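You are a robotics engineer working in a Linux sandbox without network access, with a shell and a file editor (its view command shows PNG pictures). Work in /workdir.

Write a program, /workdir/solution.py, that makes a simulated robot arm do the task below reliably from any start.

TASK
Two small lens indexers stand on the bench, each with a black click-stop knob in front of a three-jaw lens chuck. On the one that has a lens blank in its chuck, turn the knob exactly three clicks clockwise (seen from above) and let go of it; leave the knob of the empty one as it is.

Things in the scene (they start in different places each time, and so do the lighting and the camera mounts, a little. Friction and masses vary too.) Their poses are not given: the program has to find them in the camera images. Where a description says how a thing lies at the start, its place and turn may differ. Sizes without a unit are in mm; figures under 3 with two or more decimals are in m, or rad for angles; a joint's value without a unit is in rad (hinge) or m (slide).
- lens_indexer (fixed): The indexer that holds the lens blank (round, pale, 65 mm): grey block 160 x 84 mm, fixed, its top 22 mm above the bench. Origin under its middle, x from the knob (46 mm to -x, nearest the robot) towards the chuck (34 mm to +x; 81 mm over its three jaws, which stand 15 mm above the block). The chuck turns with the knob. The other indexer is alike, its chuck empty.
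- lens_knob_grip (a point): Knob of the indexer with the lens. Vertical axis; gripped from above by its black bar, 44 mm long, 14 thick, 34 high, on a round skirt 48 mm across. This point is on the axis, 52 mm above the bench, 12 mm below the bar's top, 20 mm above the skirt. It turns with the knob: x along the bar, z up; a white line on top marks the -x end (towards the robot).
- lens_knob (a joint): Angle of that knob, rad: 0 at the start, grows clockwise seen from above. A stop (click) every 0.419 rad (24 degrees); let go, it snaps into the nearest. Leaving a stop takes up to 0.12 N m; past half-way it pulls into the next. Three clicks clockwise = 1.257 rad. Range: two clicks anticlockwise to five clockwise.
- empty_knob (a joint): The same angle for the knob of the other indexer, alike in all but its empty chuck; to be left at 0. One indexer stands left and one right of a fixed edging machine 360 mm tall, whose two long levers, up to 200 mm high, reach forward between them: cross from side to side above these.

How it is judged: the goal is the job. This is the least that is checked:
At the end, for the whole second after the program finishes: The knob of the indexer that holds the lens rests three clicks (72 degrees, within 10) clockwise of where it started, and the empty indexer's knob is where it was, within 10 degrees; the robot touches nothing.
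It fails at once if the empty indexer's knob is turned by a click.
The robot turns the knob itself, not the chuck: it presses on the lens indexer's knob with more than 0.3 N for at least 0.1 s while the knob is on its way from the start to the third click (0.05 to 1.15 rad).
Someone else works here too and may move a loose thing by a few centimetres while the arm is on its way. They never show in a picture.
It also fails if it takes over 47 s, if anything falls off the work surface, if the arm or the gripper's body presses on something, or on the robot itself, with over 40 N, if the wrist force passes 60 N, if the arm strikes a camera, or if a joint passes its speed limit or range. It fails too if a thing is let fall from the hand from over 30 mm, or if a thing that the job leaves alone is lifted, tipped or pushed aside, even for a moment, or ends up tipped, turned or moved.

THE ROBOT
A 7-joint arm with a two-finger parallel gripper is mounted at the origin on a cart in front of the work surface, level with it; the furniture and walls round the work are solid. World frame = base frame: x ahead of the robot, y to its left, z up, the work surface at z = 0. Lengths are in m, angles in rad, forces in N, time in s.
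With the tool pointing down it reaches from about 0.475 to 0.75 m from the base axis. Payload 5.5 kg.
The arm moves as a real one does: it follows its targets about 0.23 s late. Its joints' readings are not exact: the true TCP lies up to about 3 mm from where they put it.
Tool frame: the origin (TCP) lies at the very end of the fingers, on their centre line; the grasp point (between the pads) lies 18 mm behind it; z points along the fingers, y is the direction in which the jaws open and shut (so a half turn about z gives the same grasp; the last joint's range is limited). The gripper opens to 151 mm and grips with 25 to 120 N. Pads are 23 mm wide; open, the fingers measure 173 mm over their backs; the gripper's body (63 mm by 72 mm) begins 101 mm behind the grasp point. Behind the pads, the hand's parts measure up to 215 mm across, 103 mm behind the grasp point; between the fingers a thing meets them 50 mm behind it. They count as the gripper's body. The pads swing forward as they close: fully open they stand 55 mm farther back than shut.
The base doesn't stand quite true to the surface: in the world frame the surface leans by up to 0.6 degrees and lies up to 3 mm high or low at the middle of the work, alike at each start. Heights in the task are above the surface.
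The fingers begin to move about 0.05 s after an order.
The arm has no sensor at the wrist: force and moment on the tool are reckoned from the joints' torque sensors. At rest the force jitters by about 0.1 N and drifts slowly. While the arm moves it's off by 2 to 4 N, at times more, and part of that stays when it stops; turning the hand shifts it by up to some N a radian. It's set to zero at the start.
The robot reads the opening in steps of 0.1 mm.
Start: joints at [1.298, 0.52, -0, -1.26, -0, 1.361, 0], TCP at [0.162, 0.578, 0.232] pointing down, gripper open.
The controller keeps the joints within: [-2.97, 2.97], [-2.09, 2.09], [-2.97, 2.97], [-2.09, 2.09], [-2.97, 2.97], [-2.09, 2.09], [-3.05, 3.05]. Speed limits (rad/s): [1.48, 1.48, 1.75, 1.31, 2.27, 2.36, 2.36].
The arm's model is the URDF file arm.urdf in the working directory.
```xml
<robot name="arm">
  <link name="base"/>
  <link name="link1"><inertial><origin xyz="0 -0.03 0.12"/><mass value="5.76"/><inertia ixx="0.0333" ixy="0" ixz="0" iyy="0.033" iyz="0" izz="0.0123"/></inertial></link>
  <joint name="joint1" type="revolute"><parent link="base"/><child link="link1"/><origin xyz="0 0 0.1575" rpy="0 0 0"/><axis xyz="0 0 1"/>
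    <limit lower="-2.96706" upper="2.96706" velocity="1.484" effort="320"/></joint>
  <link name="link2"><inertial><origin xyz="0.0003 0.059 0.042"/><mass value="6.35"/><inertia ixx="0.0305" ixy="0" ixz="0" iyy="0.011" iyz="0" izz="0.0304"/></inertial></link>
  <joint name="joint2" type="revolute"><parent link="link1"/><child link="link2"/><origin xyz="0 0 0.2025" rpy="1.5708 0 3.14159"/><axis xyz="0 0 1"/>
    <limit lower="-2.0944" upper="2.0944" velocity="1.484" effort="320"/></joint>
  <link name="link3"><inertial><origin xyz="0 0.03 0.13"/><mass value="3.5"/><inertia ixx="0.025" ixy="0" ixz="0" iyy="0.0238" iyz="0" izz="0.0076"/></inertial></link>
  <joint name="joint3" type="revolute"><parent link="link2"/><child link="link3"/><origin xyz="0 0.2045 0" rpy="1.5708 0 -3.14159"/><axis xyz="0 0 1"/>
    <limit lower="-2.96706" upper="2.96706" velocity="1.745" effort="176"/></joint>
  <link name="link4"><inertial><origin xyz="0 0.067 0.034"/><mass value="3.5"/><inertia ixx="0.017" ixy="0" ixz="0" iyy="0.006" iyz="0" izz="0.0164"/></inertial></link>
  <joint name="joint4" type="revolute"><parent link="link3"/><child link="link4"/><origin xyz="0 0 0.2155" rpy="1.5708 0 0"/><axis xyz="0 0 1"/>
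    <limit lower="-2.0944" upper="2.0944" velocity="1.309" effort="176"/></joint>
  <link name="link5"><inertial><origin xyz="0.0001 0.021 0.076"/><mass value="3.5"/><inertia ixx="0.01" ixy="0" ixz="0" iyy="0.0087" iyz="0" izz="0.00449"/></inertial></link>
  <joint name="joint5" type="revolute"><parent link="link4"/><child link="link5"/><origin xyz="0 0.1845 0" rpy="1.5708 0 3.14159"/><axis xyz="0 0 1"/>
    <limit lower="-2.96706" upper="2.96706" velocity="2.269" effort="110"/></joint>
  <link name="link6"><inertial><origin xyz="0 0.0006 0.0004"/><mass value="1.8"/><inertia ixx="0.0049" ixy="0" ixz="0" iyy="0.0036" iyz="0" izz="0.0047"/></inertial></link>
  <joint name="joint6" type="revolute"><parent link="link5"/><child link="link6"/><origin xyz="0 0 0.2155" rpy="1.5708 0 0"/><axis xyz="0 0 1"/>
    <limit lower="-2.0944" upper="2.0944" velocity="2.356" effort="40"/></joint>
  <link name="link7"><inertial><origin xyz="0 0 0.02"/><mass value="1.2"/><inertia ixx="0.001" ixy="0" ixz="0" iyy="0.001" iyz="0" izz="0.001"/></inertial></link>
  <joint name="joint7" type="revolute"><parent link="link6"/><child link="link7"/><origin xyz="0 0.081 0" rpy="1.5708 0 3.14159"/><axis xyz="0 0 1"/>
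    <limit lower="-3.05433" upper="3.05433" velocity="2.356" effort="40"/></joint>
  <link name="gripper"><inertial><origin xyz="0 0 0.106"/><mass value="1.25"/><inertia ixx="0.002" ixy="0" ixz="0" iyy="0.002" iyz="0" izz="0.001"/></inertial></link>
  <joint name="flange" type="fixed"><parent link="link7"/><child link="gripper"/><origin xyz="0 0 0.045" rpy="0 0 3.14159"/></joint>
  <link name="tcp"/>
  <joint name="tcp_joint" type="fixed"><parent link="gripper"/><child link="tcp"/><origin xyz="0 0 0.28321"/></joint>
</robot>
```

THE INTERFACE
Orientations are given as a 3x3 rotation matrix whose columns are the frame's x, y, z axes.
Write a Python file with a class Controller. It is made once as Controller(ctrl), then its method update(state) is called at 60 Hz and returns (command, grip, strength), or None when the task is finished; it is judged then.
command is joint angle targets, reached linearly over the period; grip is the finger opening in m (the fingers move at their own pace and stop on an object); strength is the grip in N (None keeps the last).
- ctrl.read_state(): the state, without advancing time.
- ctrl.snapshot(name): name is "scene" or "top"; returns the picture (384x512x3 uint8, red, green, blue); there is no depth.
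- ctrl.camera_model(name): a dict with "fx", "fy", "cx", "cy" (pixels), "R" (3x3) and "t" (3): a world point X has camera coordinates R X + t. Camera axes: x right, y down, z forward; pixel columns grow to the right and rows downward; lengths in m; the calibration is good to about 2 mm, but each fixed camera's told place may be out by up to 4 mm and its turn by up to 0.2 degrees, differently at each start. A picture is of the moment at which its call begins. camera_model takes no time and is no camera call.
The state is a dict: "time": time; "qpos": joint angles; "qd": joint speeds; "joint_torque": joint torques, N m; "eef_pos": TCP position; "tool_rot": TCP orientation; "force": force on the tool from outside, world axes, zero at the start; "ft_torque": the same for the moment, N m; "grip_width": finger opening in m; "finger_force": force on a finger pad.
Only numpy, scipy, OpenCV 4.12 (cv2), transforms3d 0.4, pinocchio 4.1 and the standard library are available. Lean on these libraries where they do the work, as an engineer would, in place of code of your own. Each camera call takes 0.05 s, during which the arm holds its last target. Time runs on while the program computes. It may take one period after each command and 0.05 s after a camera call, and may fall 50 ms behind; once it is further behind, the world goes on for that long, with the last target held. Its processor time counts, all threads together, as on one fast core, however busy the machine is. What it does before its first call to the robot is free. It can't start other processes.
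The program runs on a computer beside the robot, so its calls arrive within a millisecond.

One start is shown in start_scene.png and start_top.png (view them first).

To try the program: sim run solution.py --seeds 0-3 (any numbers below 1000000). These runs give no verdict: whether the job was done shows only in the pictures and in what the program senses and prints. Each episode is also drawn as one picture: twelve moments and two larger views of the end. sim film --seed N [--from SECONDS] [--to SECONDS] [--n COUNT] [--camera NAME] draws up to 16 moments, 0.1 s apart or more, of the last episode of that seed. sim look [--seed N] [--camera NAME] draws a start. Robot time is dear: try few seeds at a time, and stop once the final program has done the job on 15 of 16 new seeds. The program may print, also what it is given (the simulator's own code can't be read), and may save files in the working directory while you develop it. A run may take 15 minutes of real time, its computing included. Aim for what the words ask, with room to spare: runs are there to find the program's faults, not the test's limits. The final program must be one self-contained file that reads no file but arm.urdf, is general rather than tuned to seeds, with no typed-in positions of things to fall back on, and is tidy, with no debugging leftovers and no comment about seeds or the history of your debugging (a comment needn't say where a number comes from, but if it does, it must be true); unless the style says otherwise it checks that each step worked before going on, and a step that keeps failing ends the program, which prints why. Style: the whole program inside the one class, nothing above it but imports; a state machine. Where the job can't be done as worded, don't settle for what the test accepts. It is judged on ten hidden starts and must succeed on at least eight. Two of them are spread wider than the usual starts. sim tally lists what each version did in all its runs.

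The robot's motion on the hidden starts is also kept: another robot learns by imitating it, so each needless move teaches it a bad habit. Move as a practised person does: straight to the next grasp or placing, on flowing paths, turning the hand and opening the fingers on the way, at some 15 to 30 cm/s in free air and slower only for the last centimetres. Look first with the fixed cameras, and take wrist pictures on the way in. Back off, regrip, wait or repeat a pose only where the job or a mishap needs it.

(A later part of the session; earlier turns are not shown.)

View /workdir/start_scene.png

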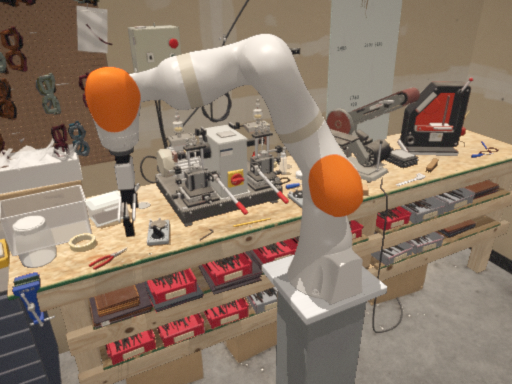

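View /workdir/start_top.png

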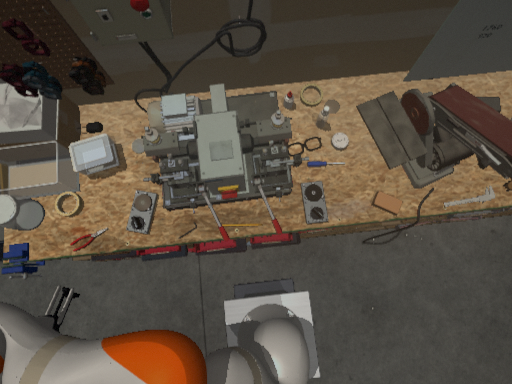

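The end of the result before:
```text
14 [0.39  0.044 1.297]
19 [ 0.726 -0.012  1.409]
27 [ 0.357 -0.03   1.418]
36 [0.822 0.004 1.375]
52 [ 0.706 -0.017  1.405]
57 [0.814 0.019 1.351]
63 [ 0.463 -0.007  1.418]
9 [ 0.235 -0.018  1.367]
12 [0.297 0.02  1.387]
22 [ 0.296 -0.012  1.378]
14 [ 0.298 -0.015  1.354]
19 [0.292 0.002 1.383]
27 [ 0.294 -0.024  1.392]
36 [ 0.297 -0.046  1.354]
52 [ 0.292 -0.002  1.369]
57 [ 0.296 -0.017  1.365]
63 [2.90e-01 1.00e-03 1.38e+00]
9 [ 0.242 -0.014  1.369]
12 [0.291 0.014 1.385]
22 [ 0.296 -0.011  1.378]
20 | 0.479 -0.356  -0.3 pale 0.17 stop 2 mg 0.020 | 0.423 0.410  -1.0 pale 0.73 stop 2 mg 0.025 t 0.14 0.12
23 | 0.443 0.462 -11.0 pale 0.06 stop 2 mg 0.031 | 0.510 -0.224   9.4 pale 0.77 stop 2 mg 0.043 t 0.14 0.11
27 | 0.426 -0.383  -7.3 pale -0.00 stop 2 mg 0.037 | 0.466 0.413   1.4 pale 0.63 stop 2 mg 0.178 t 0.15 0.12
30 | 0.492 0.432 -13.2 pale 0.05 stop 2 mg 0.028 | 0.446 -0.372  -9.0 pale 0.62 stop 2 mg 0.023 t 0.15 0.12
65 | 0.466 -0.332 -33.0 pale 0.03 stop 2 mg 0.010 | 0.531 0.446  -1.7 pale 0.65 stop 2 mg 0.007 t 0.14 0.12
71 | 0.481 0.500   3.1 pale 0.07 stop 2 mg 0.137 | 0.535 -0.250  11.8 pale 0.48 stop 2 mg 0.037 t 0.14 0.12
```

```bash
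cd /workdir; mkdir -p logs; cat > wrap.txt <<'E'


import pickle, hashlib
Base = Controller
class Controller(Base):
    def __init__(s, ctrl):
        s.log=[]; s.pics=[]
        class P:
            def __getattr__(p,n): return getattr(ctrl,n)
            def snapshot(p,n):
                im=ctrl.snapshot(n); s.pics.append((n,im,ctrl.camera_model(n))); return im
        Base.__init__(s, P())
    def update(s, st):
        name=s.state.__name__
        r=Base.update(s, st)
        s.log.append(dict(st,name=name,pos=np.array(s.pos),yaw=s.yaw,opening=s.opening))
        if r is None:
            s.ctrl.snapshot('top'); s.ctrl.snapshot('scene')
            k=hashlib.md5(s.pics[0][1].tobytes()).hexdigest()[:6]
            pickle.dump((s.log,s.pics),open(f'logs/{k}.pkl','wb')); print('log',k)
        return r
E
cat solution.py wrap.txt > dev.py; sim run dev.py --seeds 1-2; python -c "import matplotlib"
```

```text
seed 1: ran (10.07 s, 0.32 s of it while the program computed)
  peaks (forces smoothed over 0.04 s; joint_speed as a share of its limit): {'wrist_N': 30.7, 'joint_speed': 0.43}
  printed:
    [{'knob': (0.4423028971869852+0.38950095592385775j), 'yaw': np.float64(0.7219873047177012), 'misfit': array([1.25822401, 1.16891141, 1.        , 1.20435973, 1.29330072,
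           1.28185519, 1.25846604, 1.26367338]), 'paleness': np.float64(0.7066471817601595)}, {'knob': (0.46794393208953017-0.3186023127962698j), 'yaw': np.float64(-0.09012175486514892), 'misfit': array([1.12589432, 1.06277402, 1.        , 1.12929685, 1.16274109,
           1.18727797, 1.18906709, 1.16952904]), 'paleness': np.float64(0.015984718041564688)}] 2
    done
    log 3518a2
seed 2: ran (12.07 s, 0.32 s of it while the program computed)
  peaks (forces smoothed over 0.04 s; joint_speed as a share of its limit): {'wrist_N': 24.21, 'joint_speed': 0.51}
  printed:
    [{'knob': (0.4572866852344033-0.23261143482293298j), 'yaw': np.float64(0.11796332274258414), 'misfit': array([1.11705241, 1.07931518, 1.        , 1.11617487, 1.15092591,
           1.17464866, 1.17205079, 1.14795377]), 'paleness': np.float64(0.6074019654234531)}, {'knob': (0.5226733077820243+0.45134546603985143j), 'yaw': np.float64(0.019779910567044725), 'misfit': array([1.11129222, 1.06414569, 1.        , 1.04610923, 1.08621304,
           1.09376647, 1.10861716, 1.1163919 ]), 'paleness': np.float64(-0.04902263693381558)}] 2
    done
    log 72b370
seed 1 drawn, picture: /workdir/pics/film_13_1.png
seed 2 drawn, picture: /workdir/pics/film_13_2.png
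2 run
Traceback (most recent call last):
  File "<string>", line 1, in <module>
    import matplotlib
ModuleNotFoundError: No module named 'matplotlib'
```

View /workdir/pics/film_13_2.png

```bash
cd /workdir; cat > show.py <<'E'
import pickle,sys,numpy as np
np.set_printoptions(precision=1,suppress=True,linewidth=200,floatmode='fixed')
log,pics=pickle.load(open(f'logs/{sys.argv[1]}.pkl','rb'))
n=int(sys.argv[2]) if len(sys.argv)>2 else 5
g=[l for l in log if l['name']=='grip'][0]; p0=g['pos']
for i,l in enumerate(log):
    if i%n or l['time']<g['time']-1: continue
    R=l['tool_rot']
    print('%.2f %-8s'%(l['time'],l['name']),'cmd',(l['pos']-p0)*1e3,'eef',(l['eef_pos']-p0)*1e3,'yaw %.1f %.1f'%(np.degrees(l['yaw']),np.degrees(np.arctan2(R[1,0],R[0,0]))),'w %.1f %.1f'%(l['opening']*1e3,l['grip_width']*1e3),'ff %.1f'%l['finger_force'],'F',R.T@l['force'],'Mz %.3f t7 %.3f'%(l['ft_torque'][2],l['joint_torque'][6]))
E
python show.py 3518a2 4; python show.py 72b370 6
```

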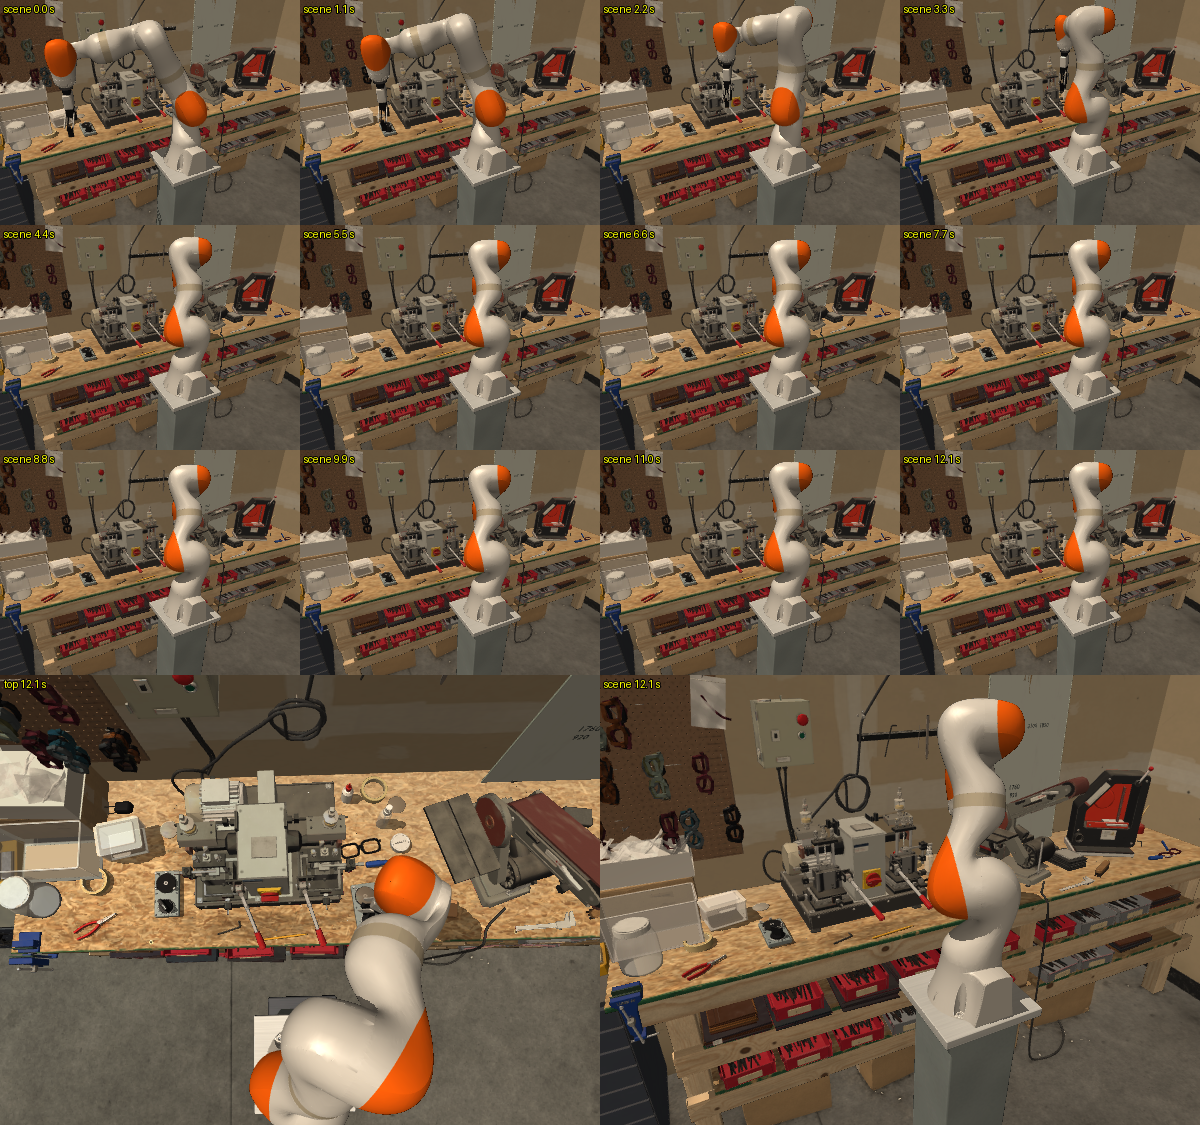

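```text
2.17 approach cmd [ 0.0  0.0 56.8] eef [-3.2  2.9 99.4] yaw 77.4 77.2 w 44.0 44.2 ff 0.0 F [0.5 0.4 0.6] Mz 0.058 t7 0.335
2.23 approach cmd [ 0.0  0.0 47.8] eef [-1.6  1.7 87.0] yaw 77.4 77.3 w 44.0 44.0 ff 0.0 F [0.6 1.1 0.3] Mz -0.036 t7 0.118
2.30 approach cmd [ 0.0  0.0 40.2] eef [-0.8  1.0 75.2] yaw 77.4 77.3 w 44.0 44.0 ff 0.0 F [1.5 0.2 0.2] Mz 0.040 t7 0.112
2.37 approach cmd [ 0.0  0.0 33.9] eef [-0.3  0.6 64.5] yaw 77.4 77.3 w 44.0 44.0 ff 0.0 F [1.3 0.3 0.7] Mz 0.024 t7 0.009
2.43 approach cmd [-0.0  0.0 28.8] eef [-0.1  0.4 55.0] yaw 77.4 77.3 w 44.0 44.0 ff 0.0 F [ 1.9 -0.2  0.4] Mz 0.063 t7 0.094
2.50 approach cmd [-0.0 -0.0 24.1] eef [-0.0  0.2 46.6] yaw 77.4 77.4 w 44.0 44.0 ff 0.0 F [ 1.7 -0.5  0.8] Mz 0.097 t7 0.153
2.57 approach cmd [ 0.0  0.0 19.5] eef [-0.0  0.1 39.5] yaw 77.4 77.4 w 44.0 44.0 ff 0.0 F [ 1.5 -0.2  0.5] Mz 0.034 t7 0.077
2.63 approach cmd [ 0.0  0.0 14.8] eef [ 0.0  0.1 33.4] yaw 77.4 77.4 w 44.0 44.0 ff 0.0 F [ 1.8 -0.4  0.2] Mz 0.076 t7 0.079
2.70 approach cmd [ 0.0  0.0 10.1] eef [ 0.1  0.1 27.9] yaw 77.4 77.4 w 44.0 44.0 ff 0.0 F [ 1.6 -0.4  0.1] Mz 0.061 t7 0.082
2.77 approach cmd [0.0 0.0 5.5] eef [ 0.0  0.1 22.8] yaw 77.4 77.4 w 44.0 44.0 ff 0.0 F [ 1.6 -0.5  0.3] Mz 0.069 t7 0.070
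2.83 approach cmd [-0.0  0.0  1.5] eef [ 0.0  0.1 17.9] yaw 77.4 77.4 w 44.0 44.0 ff 0.0 F [ 2.0 -0.6  0.3] Mz 0.086 t7 0.102
2.90 approach cmd [0.0 0.0 0.1] eef [ 0.0  0.0 13.1] yaw 77.4 77.4 w 44.0 44.0 ff 0.0 F [ 1.6 -0.8  0.1] Mz 0.101 t7 0.125
2.97 approach cmd [0.0 0.0 0.0] eef [0.0 0.0 8.7] yaw 77.4 77.4 w 44.0 44.0 ff 0.0 F [ 1.3 -1.0  0.2] Mz 0.111 t7 0.095
3.03 approach cmd [0.0 0.0 0.0] eef [-0.0 -0.0  5.2] yaw 77.4 77.4 w 44.0 44.0 ff 0.0 F [ 1.5 -0.4  0.1] Mz 0.073 t7 0.041
3.10 approach cmd [0.0 0.0 0.0] eef [-0.1 -0.0  2.9] yaw 77.4 77.4 w 44.0 44.0 ff 0.0 F [ 1.5 -0.9 -0.1] Mz 0.097 t7 0.159
3.17 grip     cmd [0.0 0.0 0.0] eef [-0.0 -0.0  1.6] yaw 77.4 77.4 w 43.5 44.0 ff 0.0 F [ 1.6 -0.6 -0.2] Mz 0.084 t7 0.098
3.23 grip     cmd [0.0 0.0 0.0] eef [-0.0 -0.0  0.9] yaw 77.4 77.4 w 41.5 43.7 ff 0.0 F [ 1.6 -0.4 -0.4] Mz 0.054 t7 0.035
3.30 grip     cmd [0.0 0.0 0.0] eef [-0.0 -0.0  0.5] yaw 77.4 77.4 w 39.5 41.8 ff 0.0 F [ 1.4 -0.5 -0.5] Mz 0.070 t7 0.085
3.37 grip     cmd [0.0 0.0 0.0] eef [-0.0 -0.0  0.3] yaw 77.4 77.4 w 37.5 39.8 ff 0.0 F [ 1.6 -0.6 -0.6] Mz 0.090 t7 0.109
3.43 grip     cmd [0.0 0.0 0.0] eef [-0.0 -0.0  0.1] yaw 77.4 77.4 w 35.5 37.8 ff 0.0 F [ 1.6 -0.7 -0.6] Mz 0.073 t7 0.091
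3.50 grip     cmd [0.0 0.0 0.0] eef [-0.0 -0.0  0.1] yaw 77.4 77.4 w 33.5 35.8 ff 0.0 F [ 1.7 -0.6 -0.6] Mz 0.073 t7 0.061
3.57 grip     cmd [0.0 0.0 0.0] eef [-0.0  0.0  0.0] yaw 77.4 77.4 w 31.5 33.7 ff 0.0 F [ 1.7 -0.6 -0.5] Mz 0.094 t7 0.027
3.63 grip     cmd [0.0 0.0 0.0] eef [0.0 0.0 0.0] yaw 77.4 77.4 w 29.5 31.7 ff 0.0 F [ 1.7 -0.5 -0.6] Mz 0.078 t7 0.061
3.70 grip     cmd [0.0 0.0 0.0] eef [0.0 0.0 0.0] yaw 77.4 77.4 w 27.5 29.7 ff 0.0 F [ 1.7 -0.5 -0.6] Mz 0.070 t7 0.104
3.77 grip     cmd [0.0 0.0 0.0] eef [0.0 0.0 0.0] yaw 77.4 77.4 w 25.5 27.7 ff 0.0 F [ 1.7 -0.6 -0.5] Mz 0.085 t7 0.110
3.83 grip     cmd [0.0 0.0 0.0] eef [ 0.0 -0.0  0.0] yaw 77.4 77.4 w 23.5 25.7 ff 0.0 F [ 1.7 -0.6 -0.5] Mz 0.087 t7 0.111
3.90 grip     cmd [0.0 0.0 0.0] eef [0.0 0.0 0.0] yaw 77.4 77.4 w 21.5 23.7 ff 0.0 F [ 1.7 -0.6 -0.6] Mz 0.096 t7 0.089
3.97 grip     cmd [ 0.0 -0.0  0.0] eef [0.1 0.0 0.0] yaw 77.4 77.4 w 19.5 21.7 ff 1.3 F [ 1.8  2.2 -2.4] Mz 0.088 t7 0.065
4.03 grip     cmd [ 0.1 -0.0  0.0] eef [ 0.6 -0.0  0.2] yaw 77.4 77.4 w 17.5 19.8 ff 3.7 F [ 0.6  6.9 -3.4] Mz 0.173 t7 0.199
4.10 grip     cmd [ 0.3 -0.1  0.0] eef [ 1.2 -0.1  0.3] yaw 77.4 77.3 w 15.5 17.9 ff 6.2 F [-0.1 11.7 -4.1] Mz 0.188 t7 0.167
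4.17 grip     cmd [ 0.5 -0.1  0.0] eef [ 1.9 -0.2  0.4] yaw 77.4 77.3 w 13.5 16.0 ff 8.5 F [-1.0 16.3 -5.2] Mz 0.213 t7 0.248
4.23 grip     cmd [ 0.9 -0.2  0.0] eef [ 2.5 -0.3  0.6] yaw 77.4 77.3 w 11.5 14.0 ff 10.7 F [-2.0 20.7 -6.0] Mz 0.228 t7 0.283
4.30 grip     cmd [ 1.2 -0.3  0.0] eef [ 2.8 -0.4  0.7] yaw 77.4 77.3 w 9.5 12.9 ff 24.4 F [-2.4 17.7 -9.4] Mz 0.242 t7 0.258
4.37 grip     cmd [ 1.5 -0.3  0.0] eef [ 2.9 -0.4  0.7] yaw 77.4 77.3 w 7.5 12.9 ff 24.4 F [-2.0 16.3 -9.6] Mz 0.236 t7 0.289
4.43 grip     cmd [ 1.8 -0.4  0.0] eef [ 3.0 -0.4  0.7] yaw 77.4 77.3 w 5.5 12.9 ff 24.6 F [ -1.9  14.3 -10.4] Mz 0.233 t7 0.266
4.50 grip     cmd [ 2.1 -0.5  0.0] eef [ 3.0 -0.4  0.7] yaw 77.4 77.3 w 3.5 12.9 ff 24.7 F [ -1.8  12.4 -11.5] Mz 0.216 t7 0.212
4.57 grip     cmd [ 2.3 -0.5  0.0] eef [ 3.1 -0.5  0.7] yaw 77.4 77.3 w 1.5 12.9 ff 24.8 F [ -1.5  10.4 -12.2] Mz 0.220 t7 0.255
4.63 grip     cmd [ 2.4 -0.5  0.0] eef [ 3.2 -0.5  0.7] yaw 77.4 77.3 w 0.0 12.9 ff 24.9 F [ -1.4   8.6 -13.1] Mz 0.207 t7 0.242
4.70 grip     cmd [ 2.5 -0.6  0.0] eef [ 3.3 -0.5  0.7] yaw 77.4 77.3 w 0.0 12.7 ff 25.0 F [ -1.4   6.9 -13.9] Mz 0.199 t7 0.225
4.77 grip     cmd [ 2.6 -0.6  0.0] eef [ 3.3 -0.5  0.7] yaw 77.4 77.3 w 0.0 12.7 ff 25.1 F [ -1.1   5.6 -14.6] Mz 0.198 t7 0.242
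4.83 grip     cmd [ 2.7 -0.6  0.0] eef [ 3.4 -0.5  0.7] yaw 77.4 77.3 w 0.0 12.7 ff 25.2 F [ -1.1   4.5 -15.2] Mz 0.182 t7 0.200
4.90 grip     cmd [ 2.8 -0.6  0.0] eef [ 3.4 -0.5  0.7] yaw 77.4 77.3 w 0.0 12.7 ff 25.3 F [ -1.1   3.6 -15.7] Mz 0.167 t7 0.179
4.97 grip     cmd [ 2.8 -0.6  0.0] eef [ 3.4 -0.5  0.7] yaw 77.4 77.3 w 0.0 12.7 ff 25.4 F [ -1.1   2.8 -16.1] Mz 0.179 t7 0.192
5.03 grip     cmd [ 2.8 -0.6  0.0] eef [ 3.5 -0.5  0.6] yaw 77.4 77.3 w 0.0 12.7 ff 25.4 F [ -1.1   2.3 -16.3] Mz 0.150 t7 0.194
5.10 grip     cmd [ 2.9 -0.6  0.0] eef [ 3.5 -0.5  0.6] yaw 77.4 77.3 w 0.0 12.7 ff 25.4 F [ -1.0   1.8 -16.5] Mz 0.171 t7 0.161
5.17 grip     cmd [ 2.9 -0.6  0.0] eef [ 3.5 -0.5  0.6] yaw 77.4 77.4 w 0.0 12.7 ff 25.5 F [ -1.0   1.5 -16.8] Mz 0.159 t7 0.145
5.23 grip     cmd [ 2.9 -0.7  0.0] eef [ 3.5 -0.5  0.6] yaw 77.4 77.4 w 0.0 12.7 ff 25.5 F [ -0.9   1.2 -17.0] Mz 0.171 t7 0.200
5.30 grip     cmd [ 2.9 -0.7  0.0] eef [ 3.5 -0.5  0.6] yaw 77.4 77.4 w 0.0 12.7 ff 25.5 F [ -1.0   1.1 -17.0] Mz 0.154 t7 0.110
5.37 grip     cmd [ 2.9 -0.7  0.0] eef [ 3.5 -0.5  0.6] yaw 77.4 77.4 w 0.0 12.7 ff 25.5 F [ -0.9   1.0 -17.2] Mz 0.167 t7 0.153
5.43 turn     cmd [ 2.9 -0.7  0.0] eef [ 3.5 -0.5  0.6] yaw 77.1 77.4 w 0.0 12.7 ff 25.5 F [ -1.0   1.0 -17.2] Mz 0.161 t7 0.167
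5.50 turn     cmd [ 2.9 -0.7  0.0] eef [ 3.5 -0.5  0.6] yaw 76.2 77.3 w 0.0 12.7 ff 25.5 F [ -1.0   0.9 -17.2] Mz 0.160 t7 0.284
5.57 turn     cmd [ 2.9 -0.7  0.0] eef [ 3.5 -0.5  0.6] yaw 74.9 77.2 w 0.0 12.7 ff 25.5 F [ -0.9   1.1 -17.2] Mz 0.161 t7 0.531
5.63 turn     cmd [ 2.9 -0.7  0.0] eef [ 3.6 -0.5  0.6] yaw 73.1 76.9 w 0.0 12.7 ff 25.5 F [ -1.2   1.2 -17.0] Mz 0.195 t7 0.680
5.70 turn     cmd [ 2.9 -0.7  0.0] eef [ 3.6 -0.5  0.6] yaw 70.9 76.2 w 0.0 12.7 ff 25.4 F [ -1.4   1.9 -16.7] Mz 0.241 t7 0.826
5.77 turn     cmd [ 2.9 -0.7  0.0] eef [ 3.7 -0.6  0.6] yaw 68.3 75.0 w 0.0 12.7 ff 25.3 F [ -1.7   3.1 -16.4] Mz 0.240 t7 0.837
5.83 turn     cmd [ 3.0 -0.7  0.0] eef [ 3.9 -0.6  0.7] yaw 65.4 73.5 w 0.0 12.7 ff 25.3 F [ -1.8   4.8 -15.6] Mz 0.284 t7 0.856
5.90 turn     cmd [ 3.1 -0.7  0.0] eef [ 4.0 -0.6  0.7] yaw 62.1 71.5 w 0.0 12.7 ff 25.2 F [ -1.8   6.0 -14.7] Mz 0.363 t7 0.924
5.97 turn     cmd [ 3.2 -0.8  0.0] eef [ 4.2 -0.7  0.7] yaw 58.7 69.2 w 0.0 12.7 ff 25.1 F [ -1.9   7.5 -14.3] Mz 0.400 t7 0.888
6.03 turn     cmd [ 3.4 -0.8  0.0] eef [ 4.5 -0.8  0.7] yaw 55.1 66.5 w 0.0 12.7 ff 25.0 F [ -2.2   9.9 -13.8] Mz 0.356 t7 0.769
6.10 turn     cmd [ 3.6 -0.9  0.0] eef [ 4.8 -0.9  0.7] yaw 51.3 63.5 w 0.0 12.7 ff 24.9 F [ -1.4  12.2 -12.7] Mz 0.271 t7 0.631
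6.17 turn     cmd [ 3.8 -1.0  0.0] eef [ 5.1 -1.1  0.7] yaw 47.3 60.3 w 0.0 12.7 ff 24.8 F [ -1.7  14.0 -12.2] Mz 0.234 t7 0.547
6.23 turn     cmd [ 4.0 -1.2  0.0] eef [ 5.4 -1.3  0.7] yaw 43.4 56.8 w 0.0 12.7 ff 24.8 F [ -0.8  15.5 -11.9] Mz 0.291 t7 0.503
6.30 turn     cmd [ 4.3 -1.4  0.0] eef [ 5.7 -1.5  0.7] yaw 39.4 53.2 w 0.0 12.7 ff 25.0 F [ -0.4  16.6 -11.4] Mz 0.398 t7 0.595
6.37 turn     cmd [ 4.5 -1.6  0.0] eef [ 6.1 -1.7  0.7] yaw 35.4 49.4 w 0.0 12.9 ff 25.3 F [ -0.1  18.6 -11.5] Mz 0.437 t7 0.518
6.43 turn     cmd [ 4.8 -1.8  0.0] eef [ 6.4 -2.0  0.7] yaw 31.5 45.5 w 0.0 12.9 ff 25.5 F [  1.3  19.7 -11.9] Mz 0.506 t7 0.572
6.50 turn     cmd [ 5.1 -2.2  0.0] eef [ 6.7 -2.3  0.7] yaw 27.7 41.6 w 0.0 12.9 ff 25.3 F [  2.4  22.3 -12.2] Mz 0.349 t7 0.339
6.57 turn     cmd [ 5.4 -2.5  0.0] eef [ 7.1 -2.6  0.7] yaw 24.0 37.7 w 0.0 12.7 ff 25.1 F [  4.3  22.8 -12.4] Mz 0.294 t7 0.212
6.63 turn     cmd [ 5.7 -2.9  0.0] eef [ 7.4 -3.0  0.7] yaw 20.6 33.8 w 0.0 12.7 ff 25.1 F [  5.4  23.6 -13.3] Mz 0.218 t7 0.079
6.70 turn     cmd [ 5.9 -3.3  0.0] eef [ 7.6 -3.4  0.7] yaw 17.4 30.0 w 0.0 12.9 ff 25.3 F [  5.3  23.0 -14.2] Mz 0.298 t7 0.089
6.77 turn     cmd [ 6.1 -3.7  0.0] eef [ 7.9 -3.8  0.7] yaw 14.5 26.3 w 0.0 12.9 ff 25.6 F [  6.2  23.1 -14.6] Mz 0.335 t7 0.085
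6.83 turn     cmd [ 6.3 -4.1  0.0] eef [ 8.1 -4.1  0.7] yaw 11.9 22.8 w 0.0 12.9 ff 25.8 F [  7.5  21.7 -14.7] Mz 0.430 t7 0.117
6.90 turn     cmd [ 6.5 -4.5  0.0] eef [ 8.4 -4.5  0.7] yaw 9.6 19.6 w 0.0 12.9 ff 25.7 F [  8.4  21.2 -14.4] Mz 0.368 t7 0.014
6.97 turn     cmd [ 6.6 -4.9  0.0] eef [ 8.5 -4.9  0.7] yaw 7.8 16.5 w 0.0 12.7 ff 25.5 F [  9.5  20.4 -15.2] Mz 0.303 t7 -0.175
7.03 turn     cmd [ 6.7 -5.3  0.0] eef [ 8.7 -5.3  0.7] yaw 6.5 13.8 w 0.0 12.7 ff 25.4 F [  9.7  19.6 -15.0] Mz 0.163 t7 -0.360
7.10 turn     cmd [ 6.8 -5.7  0.0] eef [ 8.8 -5.6  0.7] yaw 5.7 11.4 w 0.0 12.7 ff 25.3 F [  9.3  18.6 -15.0] Mz 0.077 t7 -0.444
7.17 turn     cmd [ 6.8 -6.0  0.0] eef [ 8.9 -5.9  0.7] yaw 5.4 9.4 w 0.0 12.7 ff 25.3 F [  9.0  16.8 -14.5] Mz 0.058 t7 -0.565
7.23 turn     cmd [ 6.9 -6.3  0.0] eef [ 8.9 -6.2  0.7] yaw 5.4 7.9 w 0.0 12.7 ff 25.3 F [  8.9  15.3 -14.3] Mz 0.029 t7 -0.648
7.30 turn     cmd [ 6.9 -6.6  0.0] eef [ 9.0 -6.4  0.7] yaw 5.4 6.8 w 0.0 12.7 ff 25.2 F [  8.3  13.3 -13.5] Mz 0.019 t7 -0.575
7.37 turn     cmd [ 7.0 -6.9  0.0] eef [ 9.0 -6.6  0.7] yaw 5.4 6.2 w 0.0 12.7 ff 25.1 F [  8.1  11.4 -13.3] Mz -0.015 t7 -0.380
7.43 turn     cmd [ 7.0 -7.1  0.0] eef [ 9.0 -6.7  0.7] yaw 5.4 5.8 w 0.0 12.7 ff 25.1 F [  7.8   9.5 -12.4] Mz 0.004 t7 -0.235
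7.50 turn     cmd [ 7.0 -7.3  0.0] eef [ 9.0 -6.8  0.7] yaw 5.4 5.6 w 0.0 12.7 ff 25.0 F [  7.4   7.5 -11.6] Mz -0.019 t7 -0.173
7.57 turn     cmd [ 7.0 -7.4  0.0] eef [ 9.1 -6.9  0.7] yaw 5.4 5.5 w 0.0 12.7 ff 24.9 F [  7.2   5.9 -10.9] Mz -0.023 t7 -0.139
7.63 turn     cmd [ 7.0 -7.5  0.0] eef [ 9.1 -6.9  0.7] yaw 5.4 5.4 w 0.0 12.7 ff 24.8 F [  7.3   4.6 -10.2] Mz -0.015 t7 -0.004
7.70 release  cmd [ 7.0 -7.6  0.0] eef [ 9.1 -7.0  0.7] yaw 5.4 5.4 w 44.0 12.7 ff 24.8 F [ 7.3  3.5 -9.7] Mz -0.041 t7 -0.026
7.77 release  cmd [ 7.0 -7.6  0.0] eef [ 9.0 -7.1  0.7] yaw 5.4 5.3 w 44.0 14.3 ff 1.3 F [ 1.9  3.0 -1.2] Mz -0.004 t7 -0.000
7.83 release  cmd [ 7.0 -7.6  0.0] eef [ 7.3 -7.4  0.1] yaw 5.4 5.4 w 44.0 24.4 ff 0.0 F [-6.4 -1.2 -0.3] Mz -0.064 t7 -0.121
7.90 withdraw cmd [ 7.0 -7.6  0.1] eef [ 7.0 -7.5  0.0] yaw 5.4 5.4 w 44.0 35.0 ff 0.0 F [-5.8 -1.0 -0.6] Mz -0.062 t7 -0.041
7.97 withdraw cmd [ 7.0 -7.6  2.1] eef [ 7.0 -7.5  0.0] yaw 5.4 5.4 w 44.0 43.7 ff 0.0 F [-5.7 -0.9 -0.5] Mz -0.068 t7 -0.070
8.03 withdraw cmd [ 7.0 -7.6  6.8] eef [ 7.0 -7.6  0.1] yaw 5.4 5.4 w 44.0 44.0 ff 0.0 F [-5.8 -0.8 -0.3] Mz -0.061 t7 -0.081
8.10 withdraw cmd [ 7.0 -7.6 14.1] eef [ 7.0 -7.6  0.8] yaw 5.4 5.4 w 44.0 44.0 ff 0.0 F [-5.8 -0.8  0.1] Mz -0.066 t7 -0.094
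8.17 withdraw cmd [ 7.0 -7.6 24.1] eef [ 6.9 -7.6  2.8] yaw 5.4 5.4 w 44.0 44.0 ff 0.0 F [-5.6 -0.9  0.7] Mz -0.045 t7 -0.048
8.23 withdraw cmd [ 7.0 -7.6 35.6] eef [ 6.9 -7.7  6.8] yaw 5.4 5.4 w 44.0 44.0 ff 0.0 F [-5.8 -1.4  1.5] Mz -0.033 t7 0.005
8.30 withdraw cmd [ 7.0 -7.6 44.7] eef [ 6.9 -7.6 13.0] yaw 5.4 5.4 w 44.0 44.0 ff 0.0 F [-6.3 -0.5  1.1] Mz -0.116 t7 -0.151
8.37 withdraw cmd [ 7.0 -7.6 51.1] eef [ 7.0 -7.6 21.2] yaw 5.4 5.4 w 44.0 44.0 ff 0.0 F [-6.6 -0.2  0.1] Mz -0.150 t7 -0.136
8.43 withdraw cmd [ 7.0 -7.6 54.9] eef [ 7.1 -7.5 30.0] yaw 5.4 5.4 w 44.0 44.0 ff 0.0 F [-6.3 -1.0  0.7] Mz -0.090 t7 -0.081
8.50 withdraw cmd [ 7.0 -7.6 56.0] eef [ 7.2 -7.4 38.2] yaw 5.4 5.4 w 44.0 44.0 ff 0.0 F [-6.2 -0.9 -0.7] Mz -0.076 t7 -0.078
8.57 withdraw cmd [ 7.0 -7.6 56.0] eef [ 7.3 -7.4 44.9] yaw 5.4 5.4 w 44.0 44.0 ff 0.0 F [-6.4 -0.9 -0.9] Mz -0.093 t7 -0.078
8.63 withdraw cmd [ 7.0 -7.6 56.0] eef [ 7.2 -7.4 49.5] yaw 5.4 5.4 w 44.0 44.0 ff 0.0 F [-6.6 -1.4 -0.9] Mz -0.047 t7 -0.046
4.17 approach cmd [-0.0  0.0 55.4] eef [ 0.5  0.5 99.6] yaw 42.8 42.8 w 44.0 44.0 ff 0.0 F [-2.1  0.9 -0.8] Mz -0.136 t7 -0.046
4.27 approach cmd [ 0.0  0.0 42.7] eef [ 0.4  0.1 80.0] yaw 42.8 42.8 w 44.0 44.0 ff 0.0 F [-1.0  1.1 -0.4] Mz -0.081 t7 -0.043
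4.37 approach cmd [-0.0  0.0 33.0] eef [ 0.3 -0.0 63.3] yaw 42.8 42.8 w 44.0 44.0 ff 0.0 F [-0.3  1.6 -0.8] Mz -0.007 t7 0.018
4.47 approach cmd [ 0.0  0.0 25.8] eef [ 0.2 -0.1 49.5] yaw 42.8 42.8 w 44.0 44.0 ff 0.0 F [ 0.4  1.0 -1.0] Mz 0.030 t7 0.094
4.57 approach cmd [ 0.0  0.0 18.8] eef [ 0.2 -0.1 38.6] yaw 42.8 42.8 w 44.0 44.0 ff 0.0 F [ 0.3  0.6 -1.8] Mz 0.009 t7 0.082
4.67 approach cmd [ 0.0  0.0 11.8] eef [ 0.1 -0.1 29.8] yaw 42.8 42.8 w 44.0 44.0 ff 0.0 F [-0.3  0.8 -1.5] Mz -0.009 t7 -0.007
4.77 approach cmd [0.0 0.0 4.8] eef [ 0.1 -0.0 22.0] yaw 42.8 42.8 w 44.0 44.0 ff 0.0 F [-0.1  1.2 -1.0] Mz -0.002 t7 -0.021
4.87 approach cmd [0.0 0.0 0.6] eef [ 0.1 -0.0 14.7] yaw 42.8 42.8 w 44.0 44.0 ff 0.0 F [-0.1  1.4 -1.2] Mz 0.015 t7 0.008
4.97 approach cmd [0.0 0.0 0.0] eef [ 0.0 -0.0  8.1] yaw 42.8 42.8 w 44.0 44.0 ff 0.0 F [-0.5  1.4 -0.7] Mz -0.030 t7 -0.014
5.07 approach cmd [0.0 0.0 0.0] eef [-0.0  0.0  3.6] yaw 42.8 42.8 w 44.0 44.0 ff 0.0 F [-0.5  1.1 -0.3] Mz -0.019 t7 -0.011
5.17 grip     cmd [0.0 0.0 0.0] eef [-0.0  0.0  1.5] yaw 42.8 42.8 w 43.5 44.0 ff 0.0 F [-0.4  1.3 -0.6] Mz -0.010 t7 -0.049
5.27 grip     cmd [0.0 0.0 0.0] eef [-0.0  0.0  0.6] yaw 42.8 42.8 w 40.5 42.7 ff 0.0 F [-0.6  1.2 -0.8] Mz -0.041 t7 0.025
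5.37 grip     cmd [0.0 0.0 0.0] eef [-0.0  0.0  0.2] yaw 42.8 42.8 w 37.5 39.8 ff 0.0 F [-0.7  1.0 -1.1] Mz -0.047 t7 -0.059
5.47 grip     cmd [0.0 0.0 0.0] eef [-0.0 -0.0  0.1] yaw 42.8 42.8 w 34.5 36.7 ff 0.0 F [-0.7  1.0 -1.1] Mz -0.063 t7 -0.058
5.57 grip     cmd [0.0 0.0 0.0] eef [-0.0 -0.0  0.0] yaw 42.8 42.8 w 31.5 33.7 ff 0.0 F [-0.7  0.9 -1.2] Mz -0.061 t7 -0.047
5.67 grip     cmd [0.0 0.0 0.0] eef [ 0.0 -0.0  0.0] yaw 42.8 42.8 w 28.5 30.7 ff 0.0 F [-0.7  1.0 -1.2] Mz -0.051 t7 -0.079
5.77 grip     cmd [0.0 0.0 0.0] eef [ 0.0 -0.0  0.0] yaw 42.8 42.8 w 25.5 27.7 ff 0.0 F [-0.8  1.0 -1.3] Mz -0.048 t7 -0.119
5.87 grip     cmd [0.0 0.0 0.0] eef [ 0.0 -0.0  0.0] yaw 42.8 42.8 w 22.5 24.8 ff 0.0 F [-0.7  0.9 -1.3] Mz -0.054 t7 0.020
5.97 grip     cmd [0.0 0.0 0.0] eef [-0.0 -0.0 -0.0] yaw 42.8 42.8 w 19.5 21.7 ff 0.0 F [-0.7  0.9 -1.2] Mz -0.049 t7 -0.051
6.07 grip     cmd [-0.0  0.0  0.0] eef [-0.0  0.0  0.0] yaw 42.8 42.8 w 16.5 18.8 ff 0.8 F [-0.7 -0.5 -2.6] Mz -0.059 t7 -0.046
6.17 grip     cmd [-0.1  0.1  0.0] eef [-0.7  0.6 -0.0] yaw 42.8 42.8 w 13.5 15.8 ff 4.8 F [  0.0  -8.7 -10.4] Mz -0.076 t7 -0.071
6.27 grip     cmd [-0.4  0.4  0.0] eef [-1.2  1.2 -0.0] yaw 42.8 42.8 w 10.5 13.2 ff 17.0 F [  0.2 -12.8 -21.8] Mz -0.066 t7 -0.069
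6.37 grip     cmd [-0.6  0.7  0.0] eef [-1.2  1.2  0.1] yaw 42.8 42.8 w 7.5 12.7 ff 23.9 F [  0.2 -11.9 -19.2] Mz -0.107 t7 -0.125
6.47 grip     cmd [-0.8  0.9  0.0] eef [-1.2  1.3  0.1] yaw 42.8 42.8 w 4.5 12.7 ff 24.0 F [  0.1 -10.4 -17.6] Mz -0.096 t7 -0.082
6.57 grip     cmd [-1.0  1.1  0.0] eef [-1.3  1.4  0.1] yaw 42.8 42.8 w 1.5 12.7 ff 24.1 F [ -0.2  -8.5 -15.9] Mz -0.089 t7 -0.039
6.67 grip     cmd [-1.1  1.2  0.0] eef [-1.4  1.4  0.1] yaw 42.8 42.8 w 0.0 12.7 ff 24.1 F [ -0.5  -6.7 -14.3] Mz -0.082 t7 -0.070
6.77 grip     cmd [-1.3  1.4  0.0] eef [-1.4  1.5  0.1] yaw 42.8 42.8 w 0.0 12.6 ff 24.2 F [ -0.6  -5.0 -12.7] Mz -0.078 t7 -0.104
6.87 grip     cmd [-1.3  1.4  0.0] eef [-1.4  1.5  0.1] yaw 42.8 42.8 w 0.0 12.6 ff 24.2 F [ -0.8  -3.7 -11.6] Mz -0.062 t7 -0.072
6.97 grip     cmd [-1.4  1.5  0.0] eef [-1.5  1.6  0.1] yaw 42.8 42.8 w 0.0 12.6 ff 24.3 F [ -0.9  -2.7 -10.7] Mz -0.065 t7 -0.102
7.07 grip     cmd [-1.4  1.6  0.0] eef [-1.5  1.6  0.1] yaw 42.8 42.8 w 0.0 12.6 ff 24.3 F [ -1.0  -1.8 -10.0] Mz -0.061 t7 -0.092
7.17 grip     cmd [-1.5  1.6  0.0] eef [-1.5  1.6  0.1] yaw 42.8 42.8 w 0.0 12.6 ff 24.3 F [-1.1 -1.3 -9.5] Mz -0.070 t7 -0.080
7.27 grip     cmd [-1.5  1.6  0.0] eef [-1.5  1.6  0.2] yaw 42.8 42.8 w 0.0 12.6 ff 24.3 F [-1.1 -1.0 -9.2] Mz -0.077 t7 -0.016
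7.37 grip     cmd [-1.5  1.6  0.0] eef [-1.5  1.6  0.2] yaw 42.8 42.8 w 0.0 12.6 ff 24.3 F [-1.2 -0.8 -8.9] Mz -0.052 t7 -0.082
7.47 turn     cmd [-1.5  1.6  0.0] eef [-1.5  1.6  0.2] yaw 42.1 42.8 w 0.0 12.6 ff 24.4 F [-1.2 -0.6 -8.7] Mz -0.060 t7 -0.062
7.57 turn     cmd [-1.5  1.6  0.0] eef [-1.5  1.6  0.2] yaw 40.3 42.6 w 0.0 12.6 ff 24.4 F [-1.4 -0.5 -8.7] Mz -0.052 t7 0.282
7.67 turn     cmd [-1.5  1.6  0.0] eef [-1.5  1.6  0.2] yaw 37.4 42.0 w 0.0 12.6 ff 24.4 F [-1.5  0.0 -8.0] Mz -0.012 t7 0.531
7.77 turn     cmd [-1.5  1.6  0.0] eef [-1.5  1.6  0.2] yaw 33.7 40.4 w 0.0 12.6 ff 24.4 F [-1.9  0.5 -7.2] Mz -0.013 t7 0.556
7.87 turn     cmd [-1.5  1.6  0.0] eef [-1.4  1.5  0.2] yaw 29.2 38.0 w 0.0 12.6 ff 24.4 F [-2.3  1.5 -6.3] Mz 0.043 t7 0.614
7.97 turn     cmd [-1.5  1.6  0.0] eef [-1.4  1.4  0.2] yaw 24.1 34.6 w 0.0 12.6 ff 24.5 F [-2.8  3.3 -5.4] Mz 0.046 t7 0.530
8.07 turn     cmd [-1.5  1.6  0.0] eef [-1.3  1.2  0.2] yaw 18.6 30.5 w 0.0 12.6 ff 24.5 F [-2.5  4.2 -4.6] Mz 0.003 t7 0.423
8.17 turn     cmd [-1.4  1.5  0.0] eef [-1.2  1.1  0.2] yaw 12.7 25.7 w 0.0 12.6 ff 24.6 F [-3.2  6.5 -3.0] Mz -0.149 t7 0.177
8.27 turn     cmd [-1.4  1.4  0.0] eef [-1.1  0.9  0.2] yaw 6.8 20.5 w 0.0 12.6 ff 24.6 F [-4.1  8.1 -1.6] Mz -0.201 t7 0.001
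8.37 turn     cmd [-1.3  1.2  0.0] eef [-1.1  0.6  0.2] yaw 0.8 14.8 w 0.0 12.6 ff 24.7 F [-3.9 10.2 -1.0] Mz -0.018 t7 0.080
8.47 turn     cmd [-1.3  1.0  0.0] eef [-1.0  0.3  0.2] yaw -5.0 9.0 w 0.0 12.6 ff 24.7 F [-2.3 12.6 -0.2] Mz 0.096 t7 0.085
8.57 turn     cmd [-1.3  0.6  0.0] eef [-1.0  0.1  0.2] yaw -10.6 3.1 w 0.0 12.5 ff 24.7 F [-2.6 13.9  0.1] Mz -0.135 t7 -0.223
8.67 turn     cmd [-1.3  0.3  0.0] eef [-1.0 -0.2  0.2] yaw -15.7 -2.7 w 0.0 12.5 ff 24.7 F [-1.5 14.8 -0.7] Mz -0.131 t7 -0.307
8.77 turn     cmd [-1.3 -0.1  0.0] eef [-1.0 -0.6  0.2] yaw -20.2 -8.2 w 0.0 12.6 ff 24.8 F [-1.1 15.3 -0.3] Mz -0.026 t7 -0.242
8.87 turn     cmd [-1.4 -0.5  0.0] eef [-1.0 -0.9  0.2] yaw -23.9 -13.4 w 0.0 12.6 ff 24.9 F [ 0.3 14.5 -2.2] Mz 0.076 t7 -0.287
8.97 turn     cmd [-1.5 -0.8  0.0] eef [-1.1 -1.2  0.2] yaw -26.8 -18.0 w 0.0 12.6 ff 25.0 F [ 1.1 13.3 -1.5] Mz -0.002 t7 -0.405
9.07 turn     cmd [-1.6 -1.1  0.0] eef [-1.2 -1.4  0.2] yaw -28.6 -22.0 w 0.0 12.5 ff 25.0 F [ 0.9 12.1 -2.3] Mz -0.141 t7 -0.680
9.17 turn     cmd [-1.7 -1.3  0.0] eef [-1.3 -1.6  0.2] yaw -29.2 -25.1 w 0.0 12.5 ff 25.1 F [ 1.4 11.5 -2.7] Mz -0.159 t7 -0.806
9.27 turn     cmd [-1.8 -1.5  0.0] eef [-1.4 -1.8  0.2] yaw -29.2 -27.2 w 0.0 12.5 ff 25.2 F [ 1.4  9.8 -2.8] Mz -0.131 t7 -0.864
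9.37 turn     cmd [-1.9 -1.7  0.0] eef [-1.4 -1.9  0.2] yaw -29.2 -28.4 w 0.0 12.5 ff 25.2 F [ 1.1  7.9 -3.1] Mz -0.127 t7 -0.547
9.47 turn     cmd [-1.9 -1.8  0.0] eef [-1.5 -2.0  0.2] yaw -29.2 -28.9 w 0.0 12.5 ff 25.2 F [ 1.0  6.5 -3.2] Mz -0.129 t7 -0.325
9.57 turn     cmd [-2.0 -1.9  0.0] eef [-1.5 -2.1  0.2] yaw -29.2 -29.1 w 0.0 12.5 ff 25.2 F [ 0.9  5.2 -3.4] Mz -0.123 t7 -0.193
9.67 turn     cmd [-2.0 -2.0  0.0] eef [-1.5 -2.1  0.2] yaw -29.2 -29.2 w 0.0 12.5 ff 25.3 F [ 0.8  4.0 -3.4] Mz -0.125 t7 -0.144
9.77 release  cmd [-2.0 -2.0  0.0] eef [-1.5 -2.2  0.2] yaw -29.2 -29.2 w 44.0 14.0 ff 2.0 F [2.3 0.3 4.9] Mz -0.159 t7 -0.115
9.87 release  cmd [-2.0 -2.0  0.0] eef [-2.0 -1.9  0.0] yaw -29.2 -29.2 w 44.0 29.5 ff 0.0 F [-1.9  2.9  0.0] Mz -0.136 t7 -0.097
9.97 withdraw cmd [-2.0 -2.0  2.1] eef [-2.0 -2.0  0.0] yaw -29.2 -29.2 w 44.0 43.5 ff 0.0 F [-1.9  2.9  0.1] Mz -0.136 t7 -0.101
10.07 withdraw cmd [-2.0 -2.0 10.1] eef [-2.1 -1.9  0.3] yaw -29.2 -29.2 w 44.0 44.0 ff 0.0 F [-1.8  2.9  0.9] Mz -0.125 t7 -0.119
10.17 withdraw cmd [-2.0 -2.0 24.1] eef [-2.1 -1.9  2.9] yaw -29.2 -29.2 w 44.0 44.0 ff 0.0 F [-1.7  3.1  2.1] Mz -0.100 t7 -0.064
10.27 withdraw cmd [-2.0 -2.0 40.4] eef [-2.1 -1.9  9.7] yaw -29.2 -29.2 w 44.0 44.0 ff 0.0 F [-1.6  3.2  2.9] Mz -0.097 t7 -0.129
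10.37 withdraw cmd [-2.0 -2.0 51.1] eef [-2.0 -2.0 21.2] yaw -29.2 -29.2 w 44.0 44.0 ff 0.0 F [-1.7  3.3  1.9] Mz -0.100 t7 -0.110
10.47 withdraw cmd [-2.0 -2.0 55.8] eef [-1.8 -2.1 34.2] yaw -29.2 -29.2 w 44.0 44.0 ff 0.0 F [-2.0  3.2  1.0] Mz -0.141 t7 -0.166
10.57 withdraw cmd [-2.0 -2.0 56.0] eef [-1.8 -2.1 44.8] yaw -29.2 -29.2 w 44.0 44.0 ff 0.0 F [-2.0  3.5  0.3] Mz -0.125 t7 -0.144
10.67 withdraw cmd [-2.0 -2.0 56.0] eef [-1.8 -2.1 51.1] yaw -29.2 -29.2 w 44.0 44.0 ff 0.0 F [-1.7  2.5  0.2] Mz -0.107 t7 -0.127
```

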